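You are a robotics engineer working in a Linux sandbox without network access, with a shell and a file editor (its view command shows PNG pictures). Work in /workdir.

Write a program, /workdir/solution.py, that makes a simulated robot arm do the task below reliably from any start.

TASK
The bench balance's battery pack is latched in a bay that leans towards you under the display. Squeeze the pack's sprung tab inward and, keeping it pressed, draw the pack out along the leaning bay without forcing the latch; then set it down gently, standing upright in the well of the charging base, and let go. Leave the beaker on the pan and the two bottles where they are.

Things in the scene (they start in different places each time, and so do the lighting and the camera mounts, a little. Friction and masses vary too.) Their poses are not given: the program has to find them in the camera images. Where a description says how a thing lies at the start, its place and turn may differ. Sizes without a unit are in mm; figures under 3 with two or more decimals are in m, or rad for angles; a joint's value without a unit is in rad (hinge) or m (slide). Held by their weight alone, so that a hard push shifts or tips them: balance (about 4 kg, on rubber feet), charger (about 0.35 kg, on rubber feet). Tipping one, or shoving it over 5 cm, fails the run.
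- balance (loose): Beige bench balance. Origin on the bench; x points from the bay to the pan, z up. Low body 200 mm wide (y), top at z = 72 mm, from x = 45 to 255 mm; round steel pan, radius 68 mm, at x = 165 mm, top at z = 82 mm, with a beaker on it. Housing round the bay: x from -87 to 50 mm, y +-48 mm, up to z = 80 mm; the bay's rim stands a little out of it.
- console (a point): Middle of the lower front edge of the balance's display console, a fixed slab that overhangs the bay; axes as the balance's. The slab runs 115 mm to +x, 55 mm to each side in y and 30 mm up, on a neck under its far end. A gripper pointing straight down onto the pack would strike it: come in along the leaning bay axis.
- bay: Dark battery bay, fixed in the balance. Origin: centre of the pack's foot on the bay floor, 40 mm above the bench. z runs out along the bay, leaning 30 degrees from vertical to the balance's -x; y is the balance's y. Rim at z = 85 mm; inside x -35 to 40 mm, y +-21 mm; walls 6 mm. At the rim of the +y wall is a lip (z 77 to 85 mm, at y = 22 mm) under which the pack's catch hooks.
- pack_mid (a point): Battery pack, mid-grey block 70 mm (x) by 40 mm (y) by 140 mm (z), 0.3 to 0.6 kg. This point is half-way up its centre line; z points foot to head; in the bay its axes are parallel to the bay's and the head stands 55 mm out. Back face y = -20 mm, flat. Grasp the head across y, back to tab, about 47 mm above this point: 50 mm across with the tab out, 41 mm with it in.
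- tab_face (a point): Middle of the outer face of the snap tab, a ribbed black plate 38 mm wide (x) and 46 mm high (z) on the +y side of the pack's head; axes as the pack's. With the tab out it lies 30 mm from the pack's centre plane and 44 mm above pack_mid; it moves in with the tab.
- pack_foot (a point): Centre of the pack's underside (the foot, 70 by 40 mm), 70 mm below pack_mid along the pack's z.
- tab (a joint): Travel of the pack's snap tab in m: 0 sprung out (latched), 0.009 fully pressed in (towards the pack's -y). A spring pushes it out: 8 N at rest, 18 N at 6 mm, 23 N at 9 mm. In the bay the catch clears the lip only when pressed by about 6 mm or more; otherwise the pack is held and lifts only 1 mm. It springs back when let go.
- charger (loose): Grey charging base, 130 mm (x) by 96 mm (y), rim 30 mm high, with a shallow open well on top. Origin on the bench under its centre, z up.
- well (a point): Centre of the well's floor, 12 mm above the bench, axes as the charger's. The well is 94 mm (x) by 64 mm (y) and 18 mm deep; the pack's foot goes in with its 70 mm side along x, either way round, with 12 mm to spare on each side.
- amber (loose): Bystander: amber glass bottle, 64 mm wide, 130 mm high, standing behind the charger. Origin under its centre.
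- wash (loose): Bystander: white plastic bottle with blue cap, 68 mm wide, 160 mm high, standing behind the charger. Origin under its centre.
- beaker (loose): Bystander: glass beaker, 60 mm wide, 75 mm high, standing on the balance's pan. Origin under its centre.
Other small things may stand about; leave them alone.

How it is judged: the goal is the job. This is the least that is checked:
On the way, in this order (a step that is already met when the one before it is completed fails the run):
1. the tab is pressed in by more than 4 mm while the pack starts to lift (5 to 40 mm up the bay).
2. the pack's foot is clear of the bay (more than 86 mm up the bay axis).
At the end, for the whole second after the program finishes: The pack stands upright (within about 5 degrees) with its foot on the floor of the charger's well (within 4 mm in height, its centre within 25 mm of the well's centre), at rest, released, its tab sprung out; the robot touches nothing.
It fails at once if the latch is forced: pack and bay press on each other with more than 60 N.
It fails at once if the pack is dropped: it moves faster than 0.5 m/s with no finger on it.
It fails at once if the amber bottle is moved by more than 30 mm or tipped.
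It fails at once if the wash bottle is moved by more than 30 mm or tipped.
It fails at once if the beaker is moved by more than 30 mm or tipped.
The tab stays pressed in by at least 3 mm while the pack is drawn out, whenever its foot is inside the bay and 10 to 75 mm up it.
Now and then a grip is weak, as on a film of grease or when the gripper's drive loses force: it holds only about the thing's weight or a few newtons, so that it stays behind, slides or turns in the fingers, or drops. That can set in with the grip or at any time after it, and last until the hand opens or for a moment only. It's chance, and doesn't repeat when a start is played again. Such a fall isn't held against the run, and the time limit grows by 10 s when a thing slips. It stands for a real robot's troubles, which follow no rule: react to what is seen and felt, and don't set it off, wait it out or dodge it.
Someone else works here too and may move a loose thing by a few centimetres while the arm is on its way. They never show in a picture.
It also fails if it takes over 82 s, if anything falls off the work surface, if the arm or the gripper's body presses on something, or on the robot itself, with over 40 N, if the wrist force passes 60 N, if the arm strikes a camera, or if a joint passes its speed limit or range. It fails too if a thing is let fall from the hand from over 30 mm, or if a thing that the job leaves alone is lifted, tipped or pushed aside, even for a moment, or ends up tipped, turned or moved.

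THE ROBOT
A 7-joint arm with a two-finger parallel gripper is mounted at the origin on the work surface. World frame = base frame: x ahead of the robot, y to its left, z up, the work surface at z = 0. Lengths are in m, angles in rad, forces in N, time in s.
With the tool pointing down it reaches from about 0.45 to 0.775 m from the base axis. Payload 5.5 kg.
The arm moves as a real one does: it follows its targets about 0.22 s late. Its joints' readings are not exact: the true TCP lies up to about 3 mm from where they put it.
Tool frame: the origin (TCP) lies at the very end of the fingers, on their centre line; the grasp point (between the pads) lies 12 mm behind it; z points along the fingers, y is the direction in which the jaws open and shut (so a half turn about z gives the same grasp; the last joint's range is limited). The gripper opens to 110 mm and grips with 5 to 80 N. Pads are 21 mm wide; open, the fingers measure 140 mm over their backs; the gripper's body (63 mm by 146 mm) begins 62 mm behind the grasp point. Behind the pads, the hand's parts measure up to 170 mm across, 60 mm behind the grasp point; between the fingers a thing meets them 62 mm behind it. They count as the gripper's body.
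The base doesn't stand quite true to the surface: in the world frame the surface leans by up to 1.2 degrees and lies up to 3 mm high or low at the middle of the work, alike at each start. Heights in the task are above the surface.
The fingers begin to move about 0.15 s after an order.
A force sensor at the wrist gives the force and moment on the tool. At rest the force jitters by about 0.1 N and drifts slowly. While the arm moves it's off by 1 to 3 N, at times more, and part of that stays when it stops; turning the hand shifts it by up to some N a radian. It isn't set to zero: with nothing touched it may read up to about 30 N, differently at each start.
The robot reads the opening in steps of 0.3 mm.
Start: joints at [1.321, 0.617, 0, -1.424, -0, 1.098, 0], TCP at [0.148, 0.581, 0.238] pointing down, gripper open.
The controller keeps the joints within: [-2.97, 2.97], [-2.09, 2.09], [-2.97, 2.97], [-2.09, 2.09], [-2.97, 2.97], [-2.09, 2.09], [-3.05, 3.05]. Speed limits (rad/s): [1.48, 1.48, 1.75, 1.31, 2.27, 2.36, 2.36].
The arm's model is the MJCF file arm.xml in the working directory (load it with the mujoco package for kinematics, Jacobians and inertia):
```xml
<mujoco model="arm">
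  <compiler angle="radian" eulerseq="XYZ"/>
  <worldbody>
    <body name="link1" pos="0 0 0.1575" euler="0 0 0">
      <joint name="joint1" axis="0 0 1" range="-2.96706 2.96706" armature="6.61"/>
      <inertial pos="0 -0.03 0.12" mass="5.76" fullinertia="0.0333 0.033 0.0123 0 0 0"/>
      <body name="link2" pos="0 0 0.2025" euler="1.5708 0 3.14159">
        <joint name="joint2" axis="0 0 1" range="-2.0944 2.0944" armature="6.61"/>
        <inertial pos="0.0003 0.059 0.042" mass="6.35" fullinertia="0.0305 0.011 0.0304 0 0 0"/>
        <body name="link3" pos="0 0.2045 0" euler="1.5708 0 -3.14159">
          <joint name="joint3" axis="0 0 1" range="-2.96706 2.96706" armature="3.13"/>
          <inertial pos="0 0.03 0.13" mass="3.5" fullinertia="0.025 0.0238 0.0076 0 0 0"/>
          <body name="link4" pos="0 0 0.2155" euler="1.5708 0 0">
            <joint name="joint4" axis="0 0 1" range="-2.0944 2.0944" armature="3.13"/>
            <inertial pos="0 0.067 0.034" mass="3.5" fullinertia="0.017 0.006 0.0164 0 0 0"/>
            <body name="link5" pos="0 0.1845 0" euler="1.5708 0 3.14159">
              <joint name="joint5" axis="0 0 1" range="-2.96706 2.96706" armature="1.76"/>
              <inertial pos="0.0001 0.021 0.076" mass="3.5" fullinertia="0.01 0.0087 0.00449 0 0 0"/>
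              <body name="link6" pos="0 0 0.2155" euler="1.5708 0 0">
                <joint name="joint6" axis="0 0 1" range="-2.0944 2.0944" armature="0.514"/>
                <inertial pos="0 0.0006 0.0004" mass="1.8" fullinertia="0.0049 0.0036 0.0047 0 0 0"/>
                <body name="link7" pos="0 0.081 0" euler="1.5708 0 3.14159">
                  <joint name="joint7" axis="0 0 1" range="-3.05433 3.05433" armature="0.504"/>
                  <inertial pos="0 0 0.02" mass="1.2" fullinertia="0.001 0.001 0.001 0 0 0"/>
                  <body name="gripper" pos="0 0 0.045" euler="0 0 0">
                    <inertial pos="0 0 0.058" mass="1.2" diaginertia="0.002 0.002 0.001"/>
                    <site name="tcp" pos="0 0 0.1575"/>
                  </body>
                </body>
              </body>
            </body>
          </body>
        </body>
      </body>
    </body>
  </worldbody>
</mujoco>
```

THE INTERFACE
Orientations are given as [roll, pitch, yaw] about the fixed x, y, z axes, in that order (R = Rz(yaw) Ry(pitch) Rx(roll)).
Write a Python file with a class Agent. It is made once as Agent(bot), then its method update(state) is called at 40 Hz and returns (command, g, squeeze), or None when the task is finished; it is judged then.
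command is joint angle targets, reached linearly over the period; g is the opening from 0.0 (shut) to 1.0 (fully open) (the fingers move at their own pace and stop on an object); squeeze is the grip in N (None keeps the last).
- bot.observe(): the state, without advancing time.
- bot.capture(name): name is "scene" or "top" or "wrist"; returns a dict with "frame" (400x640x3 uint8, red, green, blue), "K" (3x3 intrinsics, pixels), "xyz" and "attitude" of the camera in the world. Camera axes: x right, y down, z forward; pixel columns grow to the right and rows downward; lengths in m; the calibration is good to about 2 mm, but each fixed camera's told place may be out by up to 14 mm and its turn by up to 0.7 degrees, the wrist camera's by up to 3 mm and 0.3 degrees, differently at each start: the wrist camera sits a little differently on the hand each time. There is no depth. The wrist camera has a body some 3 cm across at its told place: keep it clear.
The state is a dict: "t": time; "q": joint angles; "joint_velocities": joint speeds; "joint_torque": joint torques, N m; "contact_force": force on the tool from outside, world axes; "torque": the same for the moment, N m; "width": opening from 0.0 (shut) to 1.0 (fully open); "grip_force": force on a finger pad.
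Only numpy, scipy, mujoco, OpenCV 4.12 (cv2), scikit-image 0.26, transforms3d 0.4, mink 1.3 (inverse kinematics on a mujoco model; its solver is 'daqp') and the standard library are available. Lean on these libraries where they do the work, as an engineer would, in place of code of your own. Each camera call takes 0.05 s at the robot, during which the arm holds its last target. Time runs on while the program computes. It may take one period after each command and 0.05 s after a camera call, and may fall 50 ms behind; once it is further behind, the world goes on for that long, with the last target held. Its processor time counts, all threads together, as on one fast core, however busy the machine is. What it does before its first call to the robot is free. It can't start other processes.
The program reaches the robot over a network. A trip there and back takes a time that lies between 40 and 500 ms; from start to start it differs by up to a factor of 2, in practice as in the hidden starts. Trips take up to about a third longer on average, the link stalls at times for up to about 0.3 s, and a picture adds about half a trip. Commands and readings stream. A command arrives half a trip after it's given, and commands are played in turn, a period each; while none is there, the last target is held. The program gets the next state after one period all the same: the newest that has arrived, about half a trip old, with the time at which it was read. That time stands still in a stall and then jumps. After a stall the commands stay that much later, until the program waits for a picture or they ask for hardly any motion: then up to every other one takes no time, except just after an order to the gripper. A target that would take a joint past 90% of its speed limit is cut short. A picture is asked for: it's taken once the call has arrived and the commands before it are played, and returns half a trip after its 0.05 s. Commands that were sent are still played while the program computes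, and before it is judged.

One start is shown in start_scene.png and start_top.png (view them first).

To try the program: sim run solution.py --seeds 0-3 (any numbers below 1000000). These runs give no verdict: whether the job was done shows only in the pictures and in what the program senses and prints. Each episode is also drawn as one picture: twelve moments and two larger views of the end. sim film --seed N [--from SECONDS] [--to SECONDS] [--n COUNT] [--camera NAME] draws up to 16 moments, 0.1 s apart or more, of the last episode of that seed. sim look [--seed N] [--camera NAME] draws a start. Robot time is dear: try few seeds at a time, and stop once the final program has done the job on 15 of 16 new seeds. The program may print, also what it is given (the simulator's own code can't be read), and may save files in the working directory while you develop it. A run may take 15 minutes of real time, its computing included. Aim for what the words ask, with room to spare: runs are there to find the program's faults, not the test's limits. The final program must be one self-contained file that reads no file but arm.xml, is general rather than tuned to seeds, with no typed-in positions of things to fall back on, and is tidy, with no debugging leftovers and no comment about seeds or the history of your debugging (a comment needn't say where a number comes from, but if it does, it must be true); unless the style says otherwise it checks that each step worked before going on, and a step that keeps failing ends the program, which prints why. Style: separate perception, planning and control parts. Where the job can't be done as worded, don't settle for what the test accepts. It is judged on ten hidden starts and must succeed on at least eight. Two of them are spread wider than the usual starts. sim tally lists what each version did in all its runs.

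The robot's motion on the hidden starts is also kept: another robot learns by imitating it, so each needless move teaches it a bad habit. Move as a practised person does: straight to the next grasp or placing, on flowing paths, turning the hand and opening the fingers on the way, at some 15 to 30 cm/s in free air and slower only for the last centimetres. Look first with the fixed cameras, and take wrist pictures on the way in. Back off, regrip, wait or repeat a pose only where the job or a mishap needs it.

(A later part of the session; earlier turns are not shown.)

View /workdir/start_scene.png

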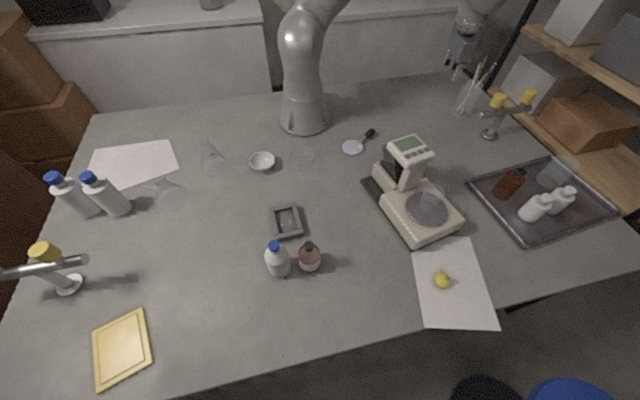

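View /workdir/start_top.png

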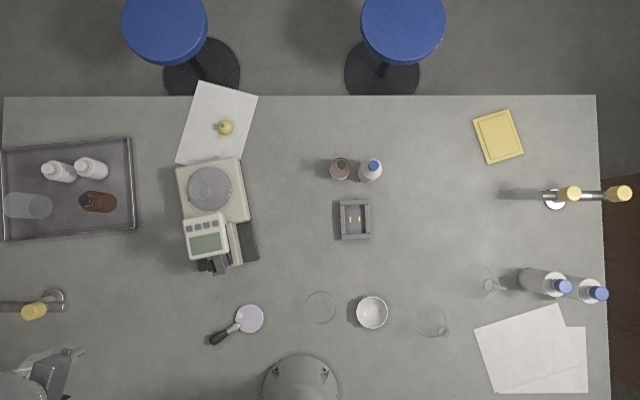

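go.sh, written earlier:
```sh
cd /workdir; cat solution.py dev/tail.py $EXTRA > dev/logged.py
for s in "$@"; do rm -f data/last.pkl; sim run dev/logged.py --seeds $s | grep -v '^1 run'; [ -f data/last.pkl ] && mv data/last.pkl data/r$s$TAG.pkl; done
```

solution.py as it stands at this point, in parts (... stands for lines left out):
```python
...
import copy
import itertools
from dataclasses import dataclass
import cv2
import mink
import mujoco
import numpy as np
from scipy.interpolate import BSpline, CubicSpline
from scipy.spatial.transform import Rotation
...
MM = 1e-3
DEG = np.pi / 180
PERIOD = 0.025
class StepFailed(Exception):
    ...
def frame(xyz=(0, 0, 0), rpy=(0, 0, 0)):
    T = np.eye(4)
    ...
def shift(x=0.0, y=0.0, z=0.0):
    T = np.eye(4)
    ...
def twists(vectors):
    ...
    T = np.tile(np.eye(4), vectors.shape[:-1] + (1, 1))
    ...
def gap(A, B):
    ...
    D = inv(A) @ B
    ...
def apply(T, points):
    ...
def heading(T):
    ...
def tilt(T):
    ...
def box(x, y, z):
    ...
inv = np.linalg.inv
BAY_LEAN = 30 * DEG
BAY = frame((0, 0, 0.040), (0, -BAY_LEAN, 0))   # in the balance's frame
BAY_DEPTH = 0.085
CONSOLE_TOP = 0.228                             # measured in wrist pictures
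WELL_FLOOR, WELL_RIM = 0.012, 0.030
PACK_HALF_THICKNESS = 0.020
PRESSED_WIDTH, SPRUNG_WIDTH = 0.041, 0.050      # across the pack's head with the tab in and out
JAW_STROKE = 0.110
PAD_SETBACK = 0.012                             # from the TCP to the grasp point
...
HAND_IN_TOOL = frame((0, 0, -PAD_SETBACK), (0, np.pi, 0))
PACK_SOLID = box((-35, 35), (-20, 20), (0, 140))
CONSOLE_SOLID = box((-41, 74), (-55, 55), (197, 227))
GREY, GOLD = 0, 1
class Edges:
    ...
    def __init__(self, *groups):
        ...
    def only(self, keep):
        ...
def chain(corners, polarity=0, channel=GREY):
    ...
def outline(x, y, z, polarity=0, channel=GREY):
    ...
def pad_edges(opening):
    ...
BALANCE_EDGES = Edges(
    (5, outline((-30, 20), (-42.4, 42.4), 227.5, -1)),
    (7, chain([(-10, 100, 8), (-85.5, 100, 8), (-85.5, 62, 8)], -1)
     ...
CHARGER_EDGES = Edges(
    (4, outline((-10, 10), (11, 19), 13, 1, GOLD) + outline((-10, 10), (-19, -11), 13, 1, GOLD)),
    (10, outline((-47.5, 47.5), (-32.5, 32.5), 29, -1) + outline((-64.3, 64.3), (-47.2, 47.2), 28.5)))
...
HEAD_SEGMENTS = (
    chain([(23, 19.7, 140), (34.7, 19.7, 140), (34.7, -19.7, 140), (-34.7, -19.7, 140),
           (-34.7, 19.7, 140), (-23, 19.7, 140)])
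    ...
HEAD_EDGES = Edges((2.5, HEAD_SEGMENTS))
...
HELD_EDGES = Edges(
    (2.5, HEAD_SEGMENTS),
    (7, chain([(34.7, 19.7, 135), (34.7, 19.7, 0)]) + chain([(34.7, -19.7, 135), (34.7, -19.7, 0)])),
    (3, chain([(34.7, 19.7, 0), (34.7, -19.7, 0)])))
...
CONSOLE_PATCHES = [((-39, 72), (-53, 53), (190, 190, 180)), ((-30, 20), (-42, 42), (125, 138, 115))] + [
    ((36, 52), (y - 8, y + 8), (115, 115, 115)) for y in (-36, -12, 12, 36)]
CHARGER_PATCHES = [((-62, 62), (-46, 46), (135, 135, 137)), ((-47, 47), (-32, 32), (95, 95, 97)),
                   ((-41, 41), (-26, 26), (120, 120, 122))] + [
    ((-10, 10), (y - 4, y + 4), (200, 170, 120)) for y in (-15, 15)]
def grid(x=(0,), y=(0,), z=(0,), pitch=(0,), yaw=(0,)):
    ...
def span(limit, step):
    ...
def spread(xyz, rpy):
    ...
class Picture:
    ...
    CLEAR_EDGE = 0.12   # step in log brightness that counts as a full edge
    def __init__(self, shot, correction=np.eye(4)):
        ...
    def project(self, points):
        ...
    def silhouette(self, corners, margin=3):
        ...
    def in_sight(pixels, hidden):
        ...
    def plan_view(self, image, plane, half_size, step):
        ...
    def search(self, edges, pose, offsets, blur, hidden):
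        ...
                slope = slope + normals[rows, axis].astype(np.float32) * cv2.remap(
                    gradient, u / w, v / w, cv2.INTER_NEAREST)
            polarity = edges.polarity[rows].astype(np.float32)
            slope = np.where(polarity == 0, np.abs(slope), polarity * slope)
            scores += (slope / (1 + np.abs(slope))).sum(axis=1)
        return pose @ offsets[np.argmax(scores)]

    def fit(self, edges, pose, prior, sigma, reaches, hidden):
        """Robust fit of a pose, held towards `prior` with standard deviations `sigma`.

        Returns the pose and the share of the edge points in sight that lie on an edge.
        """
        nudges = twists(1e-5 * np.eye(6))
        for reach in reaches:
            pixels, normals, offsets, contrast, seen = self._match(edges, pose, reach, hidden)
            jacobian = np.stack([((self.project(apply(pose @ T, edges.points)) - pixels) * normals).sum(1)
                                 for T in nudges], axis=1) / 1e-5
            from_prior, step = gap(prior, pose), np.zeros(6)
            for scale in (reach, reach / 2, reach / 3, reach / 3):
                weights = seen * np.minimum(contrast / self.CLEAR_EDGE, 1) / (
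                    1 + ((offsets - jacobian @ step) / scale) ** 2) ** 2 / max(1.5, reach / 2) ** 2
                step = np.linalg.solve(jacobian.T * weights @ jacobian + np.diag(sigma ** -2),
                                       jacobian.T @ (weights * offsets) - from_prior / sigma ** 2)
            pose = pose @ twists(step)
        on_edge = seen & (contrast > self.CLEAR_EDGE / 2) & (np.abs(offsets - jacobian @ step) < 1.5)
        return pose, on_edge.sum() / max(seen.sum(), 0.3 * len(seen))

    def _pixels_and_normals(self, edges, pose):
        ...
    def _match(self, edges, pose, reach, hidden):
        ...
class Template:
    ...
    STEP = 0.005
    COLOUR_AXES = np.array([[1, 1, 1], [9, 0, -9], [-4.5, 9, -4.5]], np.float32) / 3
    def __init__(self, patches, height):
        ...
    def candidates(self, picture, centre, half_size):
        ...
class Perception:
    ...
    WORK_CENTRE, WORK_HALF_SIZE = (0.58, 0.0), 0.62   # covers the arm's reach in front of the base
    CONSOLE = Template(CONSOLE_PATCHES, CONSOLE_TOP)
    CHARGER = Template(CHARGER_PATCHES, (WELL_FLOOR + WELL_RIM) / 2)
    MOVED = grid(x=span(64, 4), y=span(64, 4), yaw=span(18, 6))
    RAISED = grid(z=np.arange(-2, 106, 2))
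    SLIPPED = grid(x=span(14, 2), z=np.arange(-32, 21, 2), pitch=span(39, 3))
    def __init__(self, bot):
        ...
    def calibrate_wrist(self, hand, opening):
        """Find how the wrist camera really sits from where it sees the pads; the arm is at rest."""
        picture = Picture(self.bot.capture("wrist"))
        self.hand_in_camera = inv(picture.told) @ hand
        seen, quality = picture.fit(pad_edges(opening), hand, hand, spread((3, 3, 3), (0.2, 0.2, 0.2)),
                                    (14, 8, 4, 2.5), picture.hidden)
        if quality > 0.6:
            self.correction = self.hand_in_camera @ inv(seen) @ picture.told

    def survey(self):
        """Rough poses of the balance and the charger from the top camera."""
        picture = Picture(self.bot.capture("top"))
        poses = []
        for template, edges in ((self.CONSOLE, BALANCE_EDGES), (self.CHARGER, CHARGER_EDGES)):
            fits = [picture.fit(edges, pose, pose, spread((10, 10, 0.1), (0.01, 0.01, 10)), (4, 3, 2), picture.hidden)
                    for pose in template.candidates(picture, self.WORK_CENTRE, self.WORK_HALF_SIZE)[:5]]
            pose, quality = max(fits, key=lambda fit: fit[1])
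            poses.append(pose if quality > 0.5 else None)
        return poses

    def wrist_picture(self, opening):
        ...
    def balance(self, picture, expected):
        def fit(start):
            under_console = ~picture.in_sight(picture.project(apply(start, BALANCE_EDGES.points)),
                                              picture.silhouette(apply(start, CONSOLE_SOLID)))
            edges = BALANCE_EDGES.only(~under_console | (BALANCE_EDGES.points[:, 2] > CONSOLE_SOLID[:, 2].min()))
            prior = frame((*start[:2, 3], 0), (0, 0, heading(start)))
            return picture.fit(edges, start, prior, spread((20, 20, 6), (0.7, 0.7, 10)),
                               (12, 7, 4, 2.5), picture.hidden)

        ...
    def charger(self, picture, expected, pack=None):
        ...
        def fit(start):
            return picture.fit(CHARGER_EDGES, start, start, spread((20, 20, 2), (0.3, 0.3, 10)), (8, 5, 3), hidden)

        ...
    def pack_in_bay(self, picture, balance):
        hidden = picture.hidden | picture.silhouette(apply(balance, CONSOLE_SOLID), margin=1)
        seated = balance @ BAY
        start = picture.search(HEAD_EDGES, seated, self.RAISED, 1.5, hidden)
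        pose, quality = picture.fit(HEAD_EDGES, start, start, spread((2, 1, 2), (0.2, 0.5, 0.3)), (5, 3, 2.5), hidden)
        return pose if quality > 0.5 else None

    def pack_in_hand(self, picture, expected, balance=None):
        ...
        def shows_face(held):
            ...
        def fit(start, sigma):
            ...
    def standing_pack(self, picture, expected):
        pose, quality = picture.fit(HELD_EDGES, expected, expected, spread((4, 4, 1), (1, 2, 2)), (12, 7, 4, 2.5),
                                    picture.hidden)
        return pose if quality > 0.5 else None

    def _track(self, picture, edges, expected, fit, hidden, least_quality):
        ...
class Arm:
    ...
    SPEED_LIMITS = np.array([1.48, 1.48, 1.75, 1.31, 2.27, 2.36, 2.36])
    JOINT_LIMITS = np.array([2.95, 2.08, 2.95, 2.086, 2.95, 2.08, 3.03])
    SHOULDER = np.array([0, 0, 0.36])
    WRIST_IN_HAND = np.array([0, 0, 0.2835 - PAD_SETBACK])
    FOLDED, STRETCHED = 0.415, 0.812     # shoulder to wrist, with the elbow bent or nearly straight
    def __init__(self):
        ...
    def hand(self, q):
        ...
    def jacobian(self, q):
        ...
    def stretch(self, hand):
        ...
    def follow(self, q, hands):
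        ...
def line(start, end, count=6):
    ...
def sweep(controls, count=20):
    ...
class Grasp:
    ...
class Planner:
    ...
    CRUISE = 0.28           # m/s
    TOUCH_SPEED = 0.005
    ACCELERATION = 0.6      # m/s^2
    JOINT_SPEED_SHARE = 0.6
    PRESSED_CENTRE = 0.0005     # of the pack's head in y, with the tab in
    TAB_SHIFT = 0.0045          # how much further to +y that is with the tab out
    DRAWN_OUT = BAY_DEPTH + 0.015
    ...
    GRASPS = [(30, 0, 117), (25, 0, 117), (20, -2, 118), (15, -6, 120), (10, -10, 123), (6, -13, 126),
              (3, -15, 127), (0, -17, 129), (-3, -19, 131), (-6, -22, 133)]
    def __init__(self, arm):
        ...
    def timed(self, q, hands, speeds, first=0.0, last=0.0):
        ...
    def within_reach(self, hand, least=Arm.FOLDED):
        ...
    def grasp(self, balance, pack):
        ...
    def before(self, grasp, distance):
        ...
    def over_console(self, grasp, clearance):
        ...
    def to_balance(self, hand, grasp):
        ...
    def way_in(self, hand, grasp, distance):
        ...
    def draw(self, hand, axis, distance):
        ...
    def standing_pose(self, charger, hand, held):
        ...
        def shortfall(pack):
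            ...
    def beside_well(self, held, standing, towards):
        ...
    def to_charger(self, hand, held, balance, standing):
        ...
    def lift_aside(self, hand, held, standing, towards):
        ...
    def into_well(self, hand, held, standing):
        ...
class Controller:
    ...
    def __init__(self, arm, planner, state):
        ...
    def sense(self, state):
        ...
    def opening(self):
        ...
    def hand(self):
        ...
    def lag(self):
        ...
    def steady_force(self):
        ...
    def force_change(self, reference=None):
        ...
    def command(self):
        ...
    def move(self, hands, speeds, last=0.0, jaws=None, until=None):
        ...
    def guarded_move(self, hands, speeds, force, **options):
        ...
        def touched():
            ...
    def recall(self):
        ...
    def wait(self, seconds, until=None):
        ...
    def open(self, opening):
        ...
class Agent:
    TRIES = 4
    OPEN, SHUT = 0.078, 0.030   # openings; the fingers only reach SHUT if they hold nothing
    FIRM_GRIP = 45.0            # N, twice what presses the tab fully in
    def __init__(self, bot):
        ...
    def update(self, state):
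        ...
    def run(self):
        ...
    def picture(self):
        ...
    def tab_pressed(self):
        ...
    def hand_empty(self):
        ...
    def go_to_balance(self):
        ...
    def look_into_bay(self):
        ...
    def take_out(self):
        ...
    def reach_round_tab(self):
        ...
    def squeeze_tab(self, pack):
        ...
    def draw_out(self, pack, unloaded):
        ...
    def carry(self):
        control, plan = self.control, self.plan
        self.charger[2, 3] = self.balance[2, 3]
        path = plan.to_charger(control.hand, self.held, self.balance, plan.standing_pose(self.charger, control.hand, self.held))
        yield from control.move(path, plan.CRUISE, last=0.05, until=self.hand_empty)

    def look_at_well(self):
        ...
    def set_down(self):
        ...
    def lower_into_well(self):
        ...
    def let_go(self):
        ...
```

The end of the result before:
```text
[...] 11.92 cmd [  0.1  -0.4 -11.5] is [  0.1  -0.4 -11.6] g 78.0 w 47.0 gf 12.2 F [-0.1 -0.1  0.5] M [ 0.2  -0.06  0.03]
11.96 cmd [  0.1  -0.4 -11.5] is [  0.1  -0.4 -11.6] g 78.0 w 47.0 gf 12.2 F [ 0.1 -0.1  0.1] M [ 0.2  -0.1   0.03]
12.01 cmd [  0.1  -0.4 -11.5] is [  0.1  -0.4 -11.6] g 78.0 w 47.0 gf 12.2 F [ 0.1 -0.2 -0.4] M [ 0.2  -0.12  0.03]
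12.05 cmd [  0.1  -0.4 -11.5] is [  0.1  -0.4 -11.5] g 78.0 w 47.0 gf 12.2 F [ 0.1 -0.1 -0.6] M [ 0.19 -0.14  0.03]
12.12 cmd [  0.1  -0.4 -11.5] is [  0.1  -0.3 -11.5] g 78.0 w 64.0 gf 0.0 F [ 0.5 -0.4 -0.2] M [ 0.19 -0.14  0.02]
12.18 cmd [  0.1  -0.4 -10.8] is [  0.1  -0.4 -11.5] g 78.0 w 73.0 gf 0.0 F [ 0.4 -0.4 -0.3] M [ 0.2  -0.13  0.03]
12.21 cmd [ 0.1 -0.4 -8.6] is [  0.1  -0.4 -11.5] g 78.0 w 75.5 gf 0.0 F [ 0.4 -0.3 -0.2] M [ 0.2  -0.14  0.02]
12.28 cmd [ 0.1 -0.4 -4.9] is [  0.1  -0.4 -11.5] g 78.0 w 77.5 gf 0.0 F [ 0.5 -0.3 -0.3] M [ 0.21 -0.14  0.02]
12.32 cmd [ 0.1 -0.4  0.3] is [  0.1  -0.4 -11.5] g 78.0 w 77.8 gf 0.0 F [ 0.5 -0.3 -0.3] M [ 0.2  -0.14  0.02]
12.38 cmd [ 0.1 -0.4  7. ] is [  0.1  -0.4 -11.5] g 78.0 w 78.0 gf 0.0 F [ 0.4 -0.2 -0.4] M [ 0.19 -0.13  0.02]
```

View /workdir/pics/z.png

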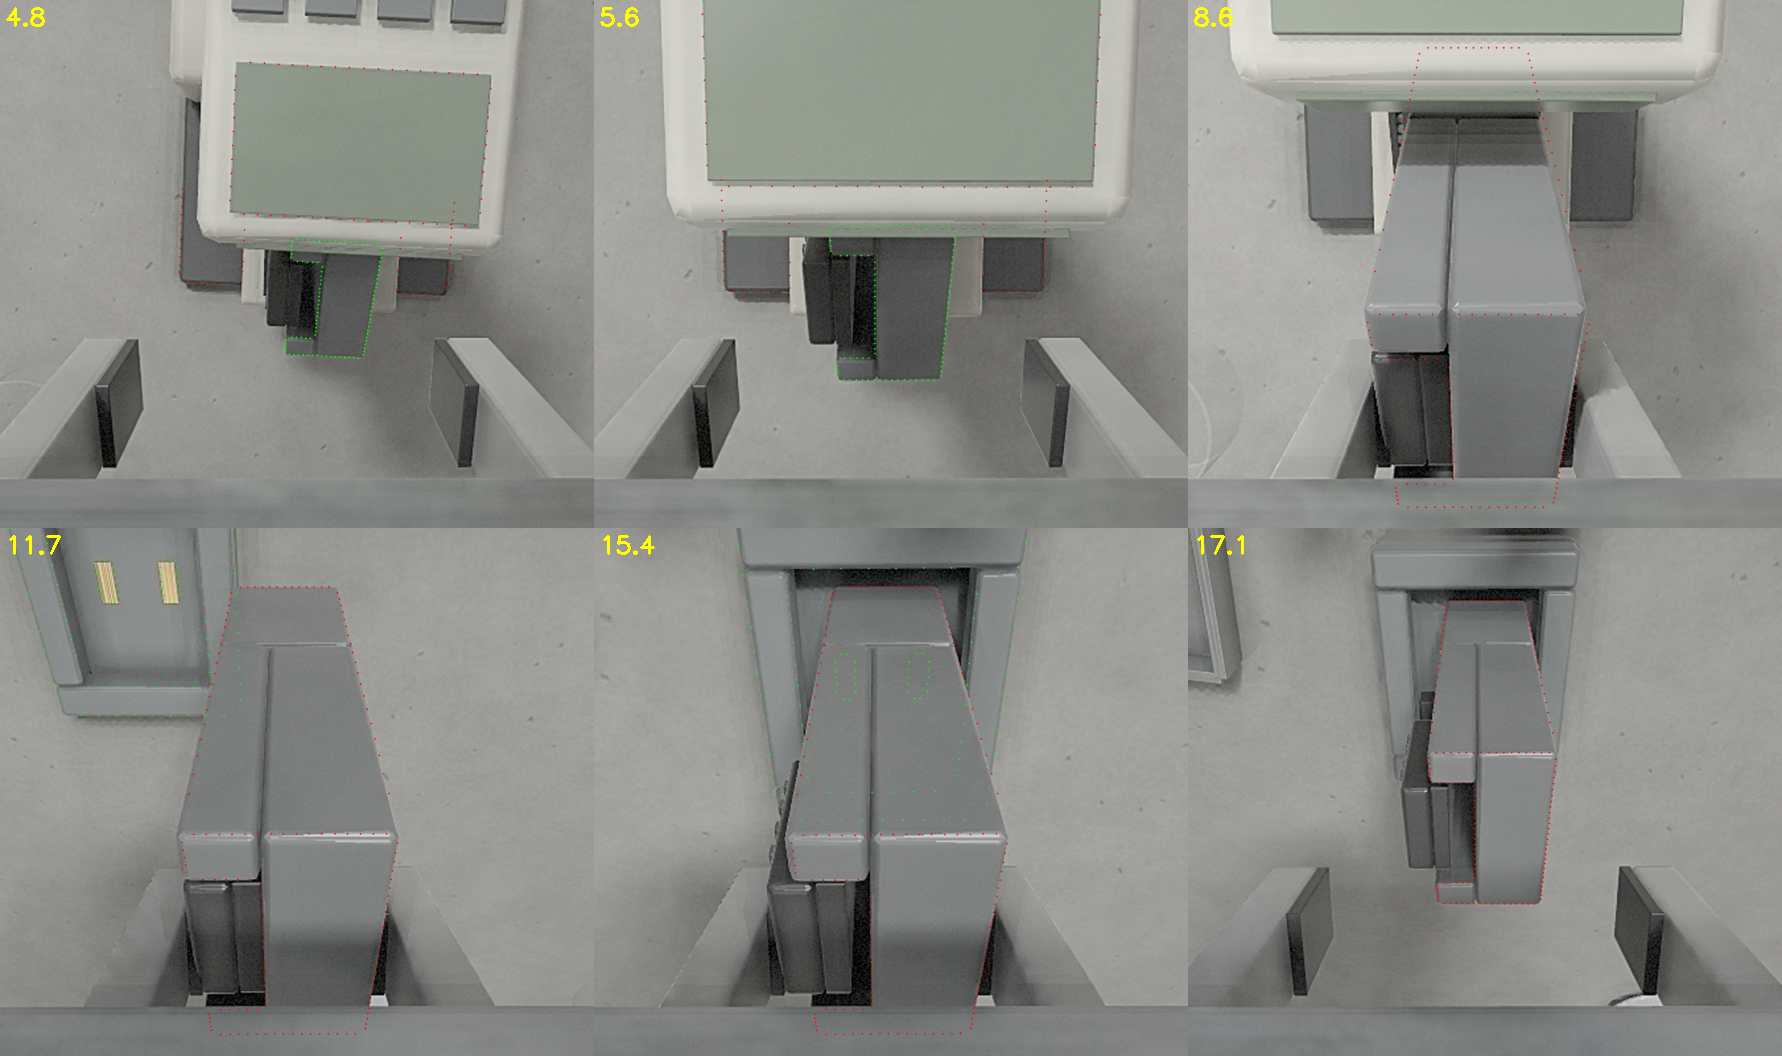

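```bash
cd /workdir; python - <<'E'
s=open('dev/p1.py').read()
s=s.replace('''            prior = frame((*start[:2, 3], 0), (0, 0, heading(start)))
            return picture.fit(edges, start, prior, spread((20, 20, 6), (0.7, 0.7, 10)),
                               (12, 7, 4, 2.5), picture.hidden)''','''            return picture.fit(edges, start, spread((20, 20, 6), (0.5, 0.5, 10)), (12, 7, 4, 2.5), picture.hidden)''')
s=s.replace("def fit(self, edges, pose, prior, sigma, reaches, hidden):","def fit(self, edges, start, sigma, reaches, hidden):").replace("held towards `prior` with","held towards `start` with")
s=s.replace("        nudges = twists(1e-5 * np.eye(6))\n","        pose, nudges = start, twists(1e-5 * np.eye(6))\n").replace("from_prior, step = gap(prior, pose)","from_start, step = gap(start, pose)").replace("from_prior /","from_start /")
for a in("hand, hand,","pose, pose,","start, start,","expected, expected,"): s=s.replace(a,a.split()[0])
open('dev/p1.py','w').write(s)
s=open('dev/p3.py').read()
s=s.replace("        self.charger[2, 3] = self.balance[2, 3]\n","        self.charger = on_bench(self.charger, self.balance)\n")
open('dev/p3.py','w').write(s)
s=open('dev/p0.py').read()
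s=s.replace("def box(",'''def on_bench(pose, reference):
    """The pose set level on the plane on which `reference` stands."""
    relative = inv(reference) @ pose
    return reference @ frame((*relative[:2, 3], 0), (0, 0, heading(relative)))


def box(''')
open('dev/p0.py','w').write(s)
E
cat dev/p[0-3].py > solution.py; bash dev/go.sh 20 21 22 23 24 25 2>&1 | sed 's/(forces.*limit)//; s/array//g' | grep -v drawn
```

```text
seed 20: ran (17.28 s, 0.31 s of it while the program computed)
  peaks : {'wrist_N': 23.18, 'joint_speed': 0.49}
  printed:
    0.0 survey [([ 464.1, -270.6,    0. ,   -0. ,    0. ,    2.3]), ([530.9, 180.1,  -0. ,  -0. ,   0. ,  20.2])] [0.95, 0.96, 0.0, 0.85, 0.1, 0.92, 0.93, 0.93, 0.24, 0.69]
    4.8 balance [ 461.9 -260.5   -2.7   -0.4    0.2    1.2] [0.47, 1.0]
    4.8 pack_in_bay [-0.1 -0.  -0.2  0.  -0.1 -0. ] [0.81]
    5.8 balance [ 462.4 -260.1   -2.6   -0.4    0.1    1.2] [1.0]
    5.8 pack_in_bay [-0.2 -0.1 -0.3  0.  -0.1  0. ] [0.86]
    9.2 pack_in_hand [-10.3   0.3 123.5  -0.1  19.5  -0.4] [0.85]
    11.7 pack_in_hand [ -9.8   0.4 123.7  -0.1  19.9  -0.5] [0.91]
    11.7 charger [531.6 189.3  -5.   -0.3   0.3  19.7] [0.24, 0.92]
    14.2 pack_in_hand [ -9.3   3.1 123.8  -0.2  20.4  -0.7] [0.88]
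    14.2 charger [532.6 189.3  -4.4  -0.3   0.2  19.8] [0.82]
    seat [-0.7  0.9 -0.7] 0.4 -0.0 False
    15.7 standing_pack [532.6 185.8   6.   -0.6  -0.4  20.2] [0.8]
    The pack stands in the charger's well.
seed 21: ran (24.52 s, 0.25 s of it while the program computed)
  peaks : {'wrist_N': 35.19, 'joint_speed': 0.6}
  printed:
    0.0 survey [([474.2, 216.5,   0. ,  -0. ,  -0. , -15.9]), ([ 647.7, -136.2,    0. ,   -0. ,   -0. ,  -16.1])] [0.87, 0.91, 0.89, 0.0, 0.43, 0.76, 0.73, 0.74, 0.49, 0.12]
    2.5 balance [463.2 199.8  -4.3  -0.7  -0.5 -16.1] [0.22, 0.96]
    2.5 pack_in_bay [ 0.1  0.2 -0.3 -0.  -0.  -0. ] [0.79]
    3.4 balance [462.5 200.7  -5.   -0.6  -0.4 -15.8] [0.98]
    3.4 pack_in_bay [ 0.   0.5 -0.  -0.  -0.   0. ] [0.93]
    5.6 pack_in_hand [ -7.5   2.  155.5  -0.1  -7.   -0. ] [0.29, 0.54, 0.55]
    The pack slipped or stuck; putting it back to grip it again.
    7.1 balance [462.7 200.3  -4.9  -0.7  -0.4 -16. ] [1.0]
    7.1 pack_in_bay [-0.2 -0.4 -0.2  0.  -0.   0. ] [0.98]
    7.9 balance [462.4 200.4  -5.   -0.7  -0.5 -16.2] [0.98]
    7.9 pack_in_bay [-0.1 -0.4 -0.2  0.1  0.1  0.1] [1.0]
    10.2 pack_in_hand None [0.22, 0.37, 0.37]
    The pack stayed behind.
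    11.9 balance [462.8 200.2  -4.8  -0.7  -0.6 -16. ] [1.0]
    11.9 pack_in_bay [-0.1  0.5 -0.2 -0.   0.1 -0. ] [0.96]
    12.8 balance [462.7 200.4  -4.9  -0.7  -0.6 -16. ] [1.0]
    12.8 pack_in_bay [-0.1  0.5 -0.2 -0.   0.   0.1] [0.97]
    15.8 pack_in_hand [-10.1   0.4 123.5  -0.   20.4  -0.2] [0.68, 0.55, 0.52]
    18.6 pack_in_hand [ -9.5   0.3 123.6   0.1  19.7  -0.3] [0.89]
    18.6 charger [ 632.5 -149.7    0.5   -0.7   -0.6  -14.9] [0.31, 0.88]
    21.6 pack_in_hand [ -9.5   3.  123.6  -0.   19.6  -0.4] [0.84]
    21.6 charger [ 631.7 -149.2    0.4   -0.7   -0.6  -15.3] [0.84]
    seat [ 0.5 -0.  -2.4] 0.2 -0.0025 False
    23.0 standing_pack [ 636.8 -151.8   11.4    0.2   -1.7  -15.3] [0.72]
    The pack stands in the charger's well.
seed 22: ran (17.44 s, 0.17 s of it while the program computed)
  peaks : {'wrist_N': 15.4, 'joint_speed': 0.6}
  printed:
    0.0 survey [([ 552.6, -133.6,    0. ,   -0. ,    0. ,    6. ]), ([628.3, 204. ,   0. ,   0. ,  -0. ,  13.1])] [1.0, 1.0, 1.0, 0.4, 0.0, 0.86, 0.87, 0.75, 0.86, 0.58]
    4.2 balance [ 558.6 -132.7   -2.5   -0.6   -0.2    6.5] [0.93]
    4.2 pack_in_bay [ 1.   0.4  0.8 -0.  -0.1 -0. ] [0.8]
    5.0 balance [ 558.9 -132.3   -2.6   -0.7   -0.3    6.5] [0.99]
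    5.0 pack_in_bay [ 0.4  0.3  0.6 -0.  -0.1  0.1] [0.96]
    8.6 pack_in_hand [ -6.    0.3 120.5   0.   15.   -0.1] [0.8]
    11.0 pack_in_hand [ -5.2   0.4 120.5  -0.   14.7  -0.2] [0.76]
    11.0 charger [630.3 204.1  -6.   -0.6  -0.2  13.9] [0.82]
    11.4 pack_in_hand [ -5.4   3.3 120.6   0.1  14.6  -0.3] [0.74]
    11.4 charger [630.5 203.9  -5.7  -0.6  -0.2  14.3] [0.9]
    seat [-12.4 -63.8  55.7] 0.5 0.056 True
    The pack is not seated in the well; looking again.
    12.2 pack_in_hand [ -5.4   0.4 120.6   0.1  14.6  -0.3] [0.75]
    12.2 charger [630.6 204.   -6.   -0.6  -0.2  14.1] [0.89]
    14.3 pack_in_hand [ -5.4   3.3 120.7  -0.   14.4  -0.4] [0.82]
    14.3 charger [631.2 203.1  -3.5  -0.6  -0.2  14.3] [0.85]
    seat [-1.   0.8 -0.2] 0.2 0.0024 False
    15.7 standing_pack [634.2 202.8   8.6   0.2  -1.2  13.8] [0.73]
    The pack stands in the charger's well.
seed 23: ran (14.37 s, 0.11 s of it while the program computed)
  peaks : {'wrist_N': 19.18, 'joint_speed': 0.59}
  printed:
    0.0 survey [([657.5, 198.5,   0. ,  -0. ,   0. , -16.3]), ([ 636.1, -115.5,   -0. ,    0. ,    0. ,   -9.1])] [0.93, 0.93, 0.93, 0.0, 0.0, 0.9, 0.9, 0.91, 0.9, 0.43]
    2.7 balance [653.5 203.8  -4.1  -0.6  -0.3 -15.2] [0.94]
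    2.7 pack_in_bay [ 0.1  0.  -0.8 -0.   0.   0. ] [0.87]
    3.6 balance [654.  204.1  -4.3  -0.6  -0.4 -15.2] [1.0]
    3.6 pack_in_bay [ 0.3  0.  -0.1  0.  -0.1  0.1] [0.98]
    6.6 pack_in_hand [ -0.    0.4 117.6  -0.   -0.4  -0. ] [0.79]
    8.5 pack_in_hand [  0.1   0.6 117.6  -0.1  -0.3   0. ] [0.79]
    8.5 charger [ 632.9 -110.4   -1.5   -0.7   -0.3  -10.5] [0.87]
    11.2 pack_in_hand [  0.7   4.2 117.6  -0.1  -0.2   0. ] [0.79]
    11.2 charger [ 632.4 -110.6   -2.4   -0.7   -0.3  -10.5] [0.86]
    seat [-0.1 -0.7  0.6] 0.1 -0.0002 False
    12.7 standing_pack [ 635.6 -115.5   10.    -1.3   -2.2   -9.8] [0.68]
    The pack stands in the charger's well.
seed 24: ran (17.67 s, 0.23 s of it while the program computed)
  peaks : {'wrist_N': 19.37, 'joint_speed': 0.59}
  printed:
    0.0 survey [([ 527.3, -324. ,    0. ,    0. ,    0. ,    0.2]), ([591.6, 145.4,  -0. ,   0. ,   0. , -16.5])] [0.96, 0.96, 0.54, 0.52, 0.94, 0.96, 0.96, 0.95, 0.16, 0.15]
    5.0 balance [ 532.5 -340.5   -1.3   -0.4   -0.2    0.8] [0.43, 0.98]
    5.0 pack_in_bay [ 0.6  0.3 -0.  -0.   0.  -0.1] [0.88]
    6.0 balance [ 530.  -340.6   -1.8   -0.4    0.4    0.8] [0.96]
    6.0 pack_in_bay [-0.1 -0.1 -4.   0.  -0.3 -0.1] [0.87]
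    9.4 pack_in_hand [  0.9   0.4 117.4   0.    0.9   0. ] [0.7, 0.49, 0.71]
    12.0 pack_in_hand [  0.    0.3 117.3   0.    0.9   0. ] [0.86]
    12.0 charger [600.1 129.7  -6.8  -0.5   0.3 -16.1] [0.2, 0.85]
    14.4 pack_in_hand [ -0.7   4.4 117.3  -0.2   1.3   0.1] [0.89]
    14.4 charger [601.1 128.3  -6.4  -0.5   0.3 -16.8] [0.71, 0.71]
    seat [-0.2  0.1  0.7] 0.4 0.0011 False
    16.1 standing_pack [603.2 126.2   6.8   0.2  -1.7 -15.3] [0.81]
    The pack stands in the charger's well.
seed 25: ran (16.72 s, 0.22 s of it while the program computed)
  peaks : {'wrist_N': 14.92, 'joint_speed': 0.5}
  printed:
    0.0 survey [([535.3, 167. ,  -0. ,  -0. ,   0. ,  -4.2]), ([ 537. , -393.5,   -0. ,   -0. ,    0. ,   11.8])] [0.83, 0.83, 0.84, 0.45, 0.34, 0.75, 0.76, 0.7, 0.73, 0.37]
    2.9 balance [539.9 170.2  -4.   -0.5  -0.8  -4.9] [0.82]
    2.9 pack_in_bay [-0.3  1.   2.9 -0.1 -0.1 -0. ] [0.53]
    3.8 balance [540.9 169.9  -4.2  -0.6  -1.1  -5.3] [0.95]
    3.8 pack_in_bay [-1.3 -0.2 -3.3  0.  -0.1  0.1] [0.59]
    7.0 pack_in_hand [-13.7   0.2 133.7   0.1  26.1   0.1] [0.3, 0.61, 0.29]
    The pack turned in the fingers as it left the bay.
    9.9 pack_in_hand [-15.9   0.4 126.6  -0.1  19.6  -0.2] [0.47, 0.72, 0.6]
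    9.9 charger [ 543.1 -394.     1.2   -0.8   -0.9   12.5] [0.75, 0.74]
    13.7 pack_in_hand [-15.5   2.5 126.6  -0.4  19.6  -0.3] [0.68, 0.79, 0.72]
    13.7 charger [ 543.6 -394.     1.3   -0.8   -0.9   11.9] [0.89]
    seat [-1.   1.7 -5. ] 0.2 -0.0049 False
    15.1 standing_pack [ 547.  -393.7    9.1   -0.    -1.9   13.1] [0.7]
    The pack stands in the charger's well.
```

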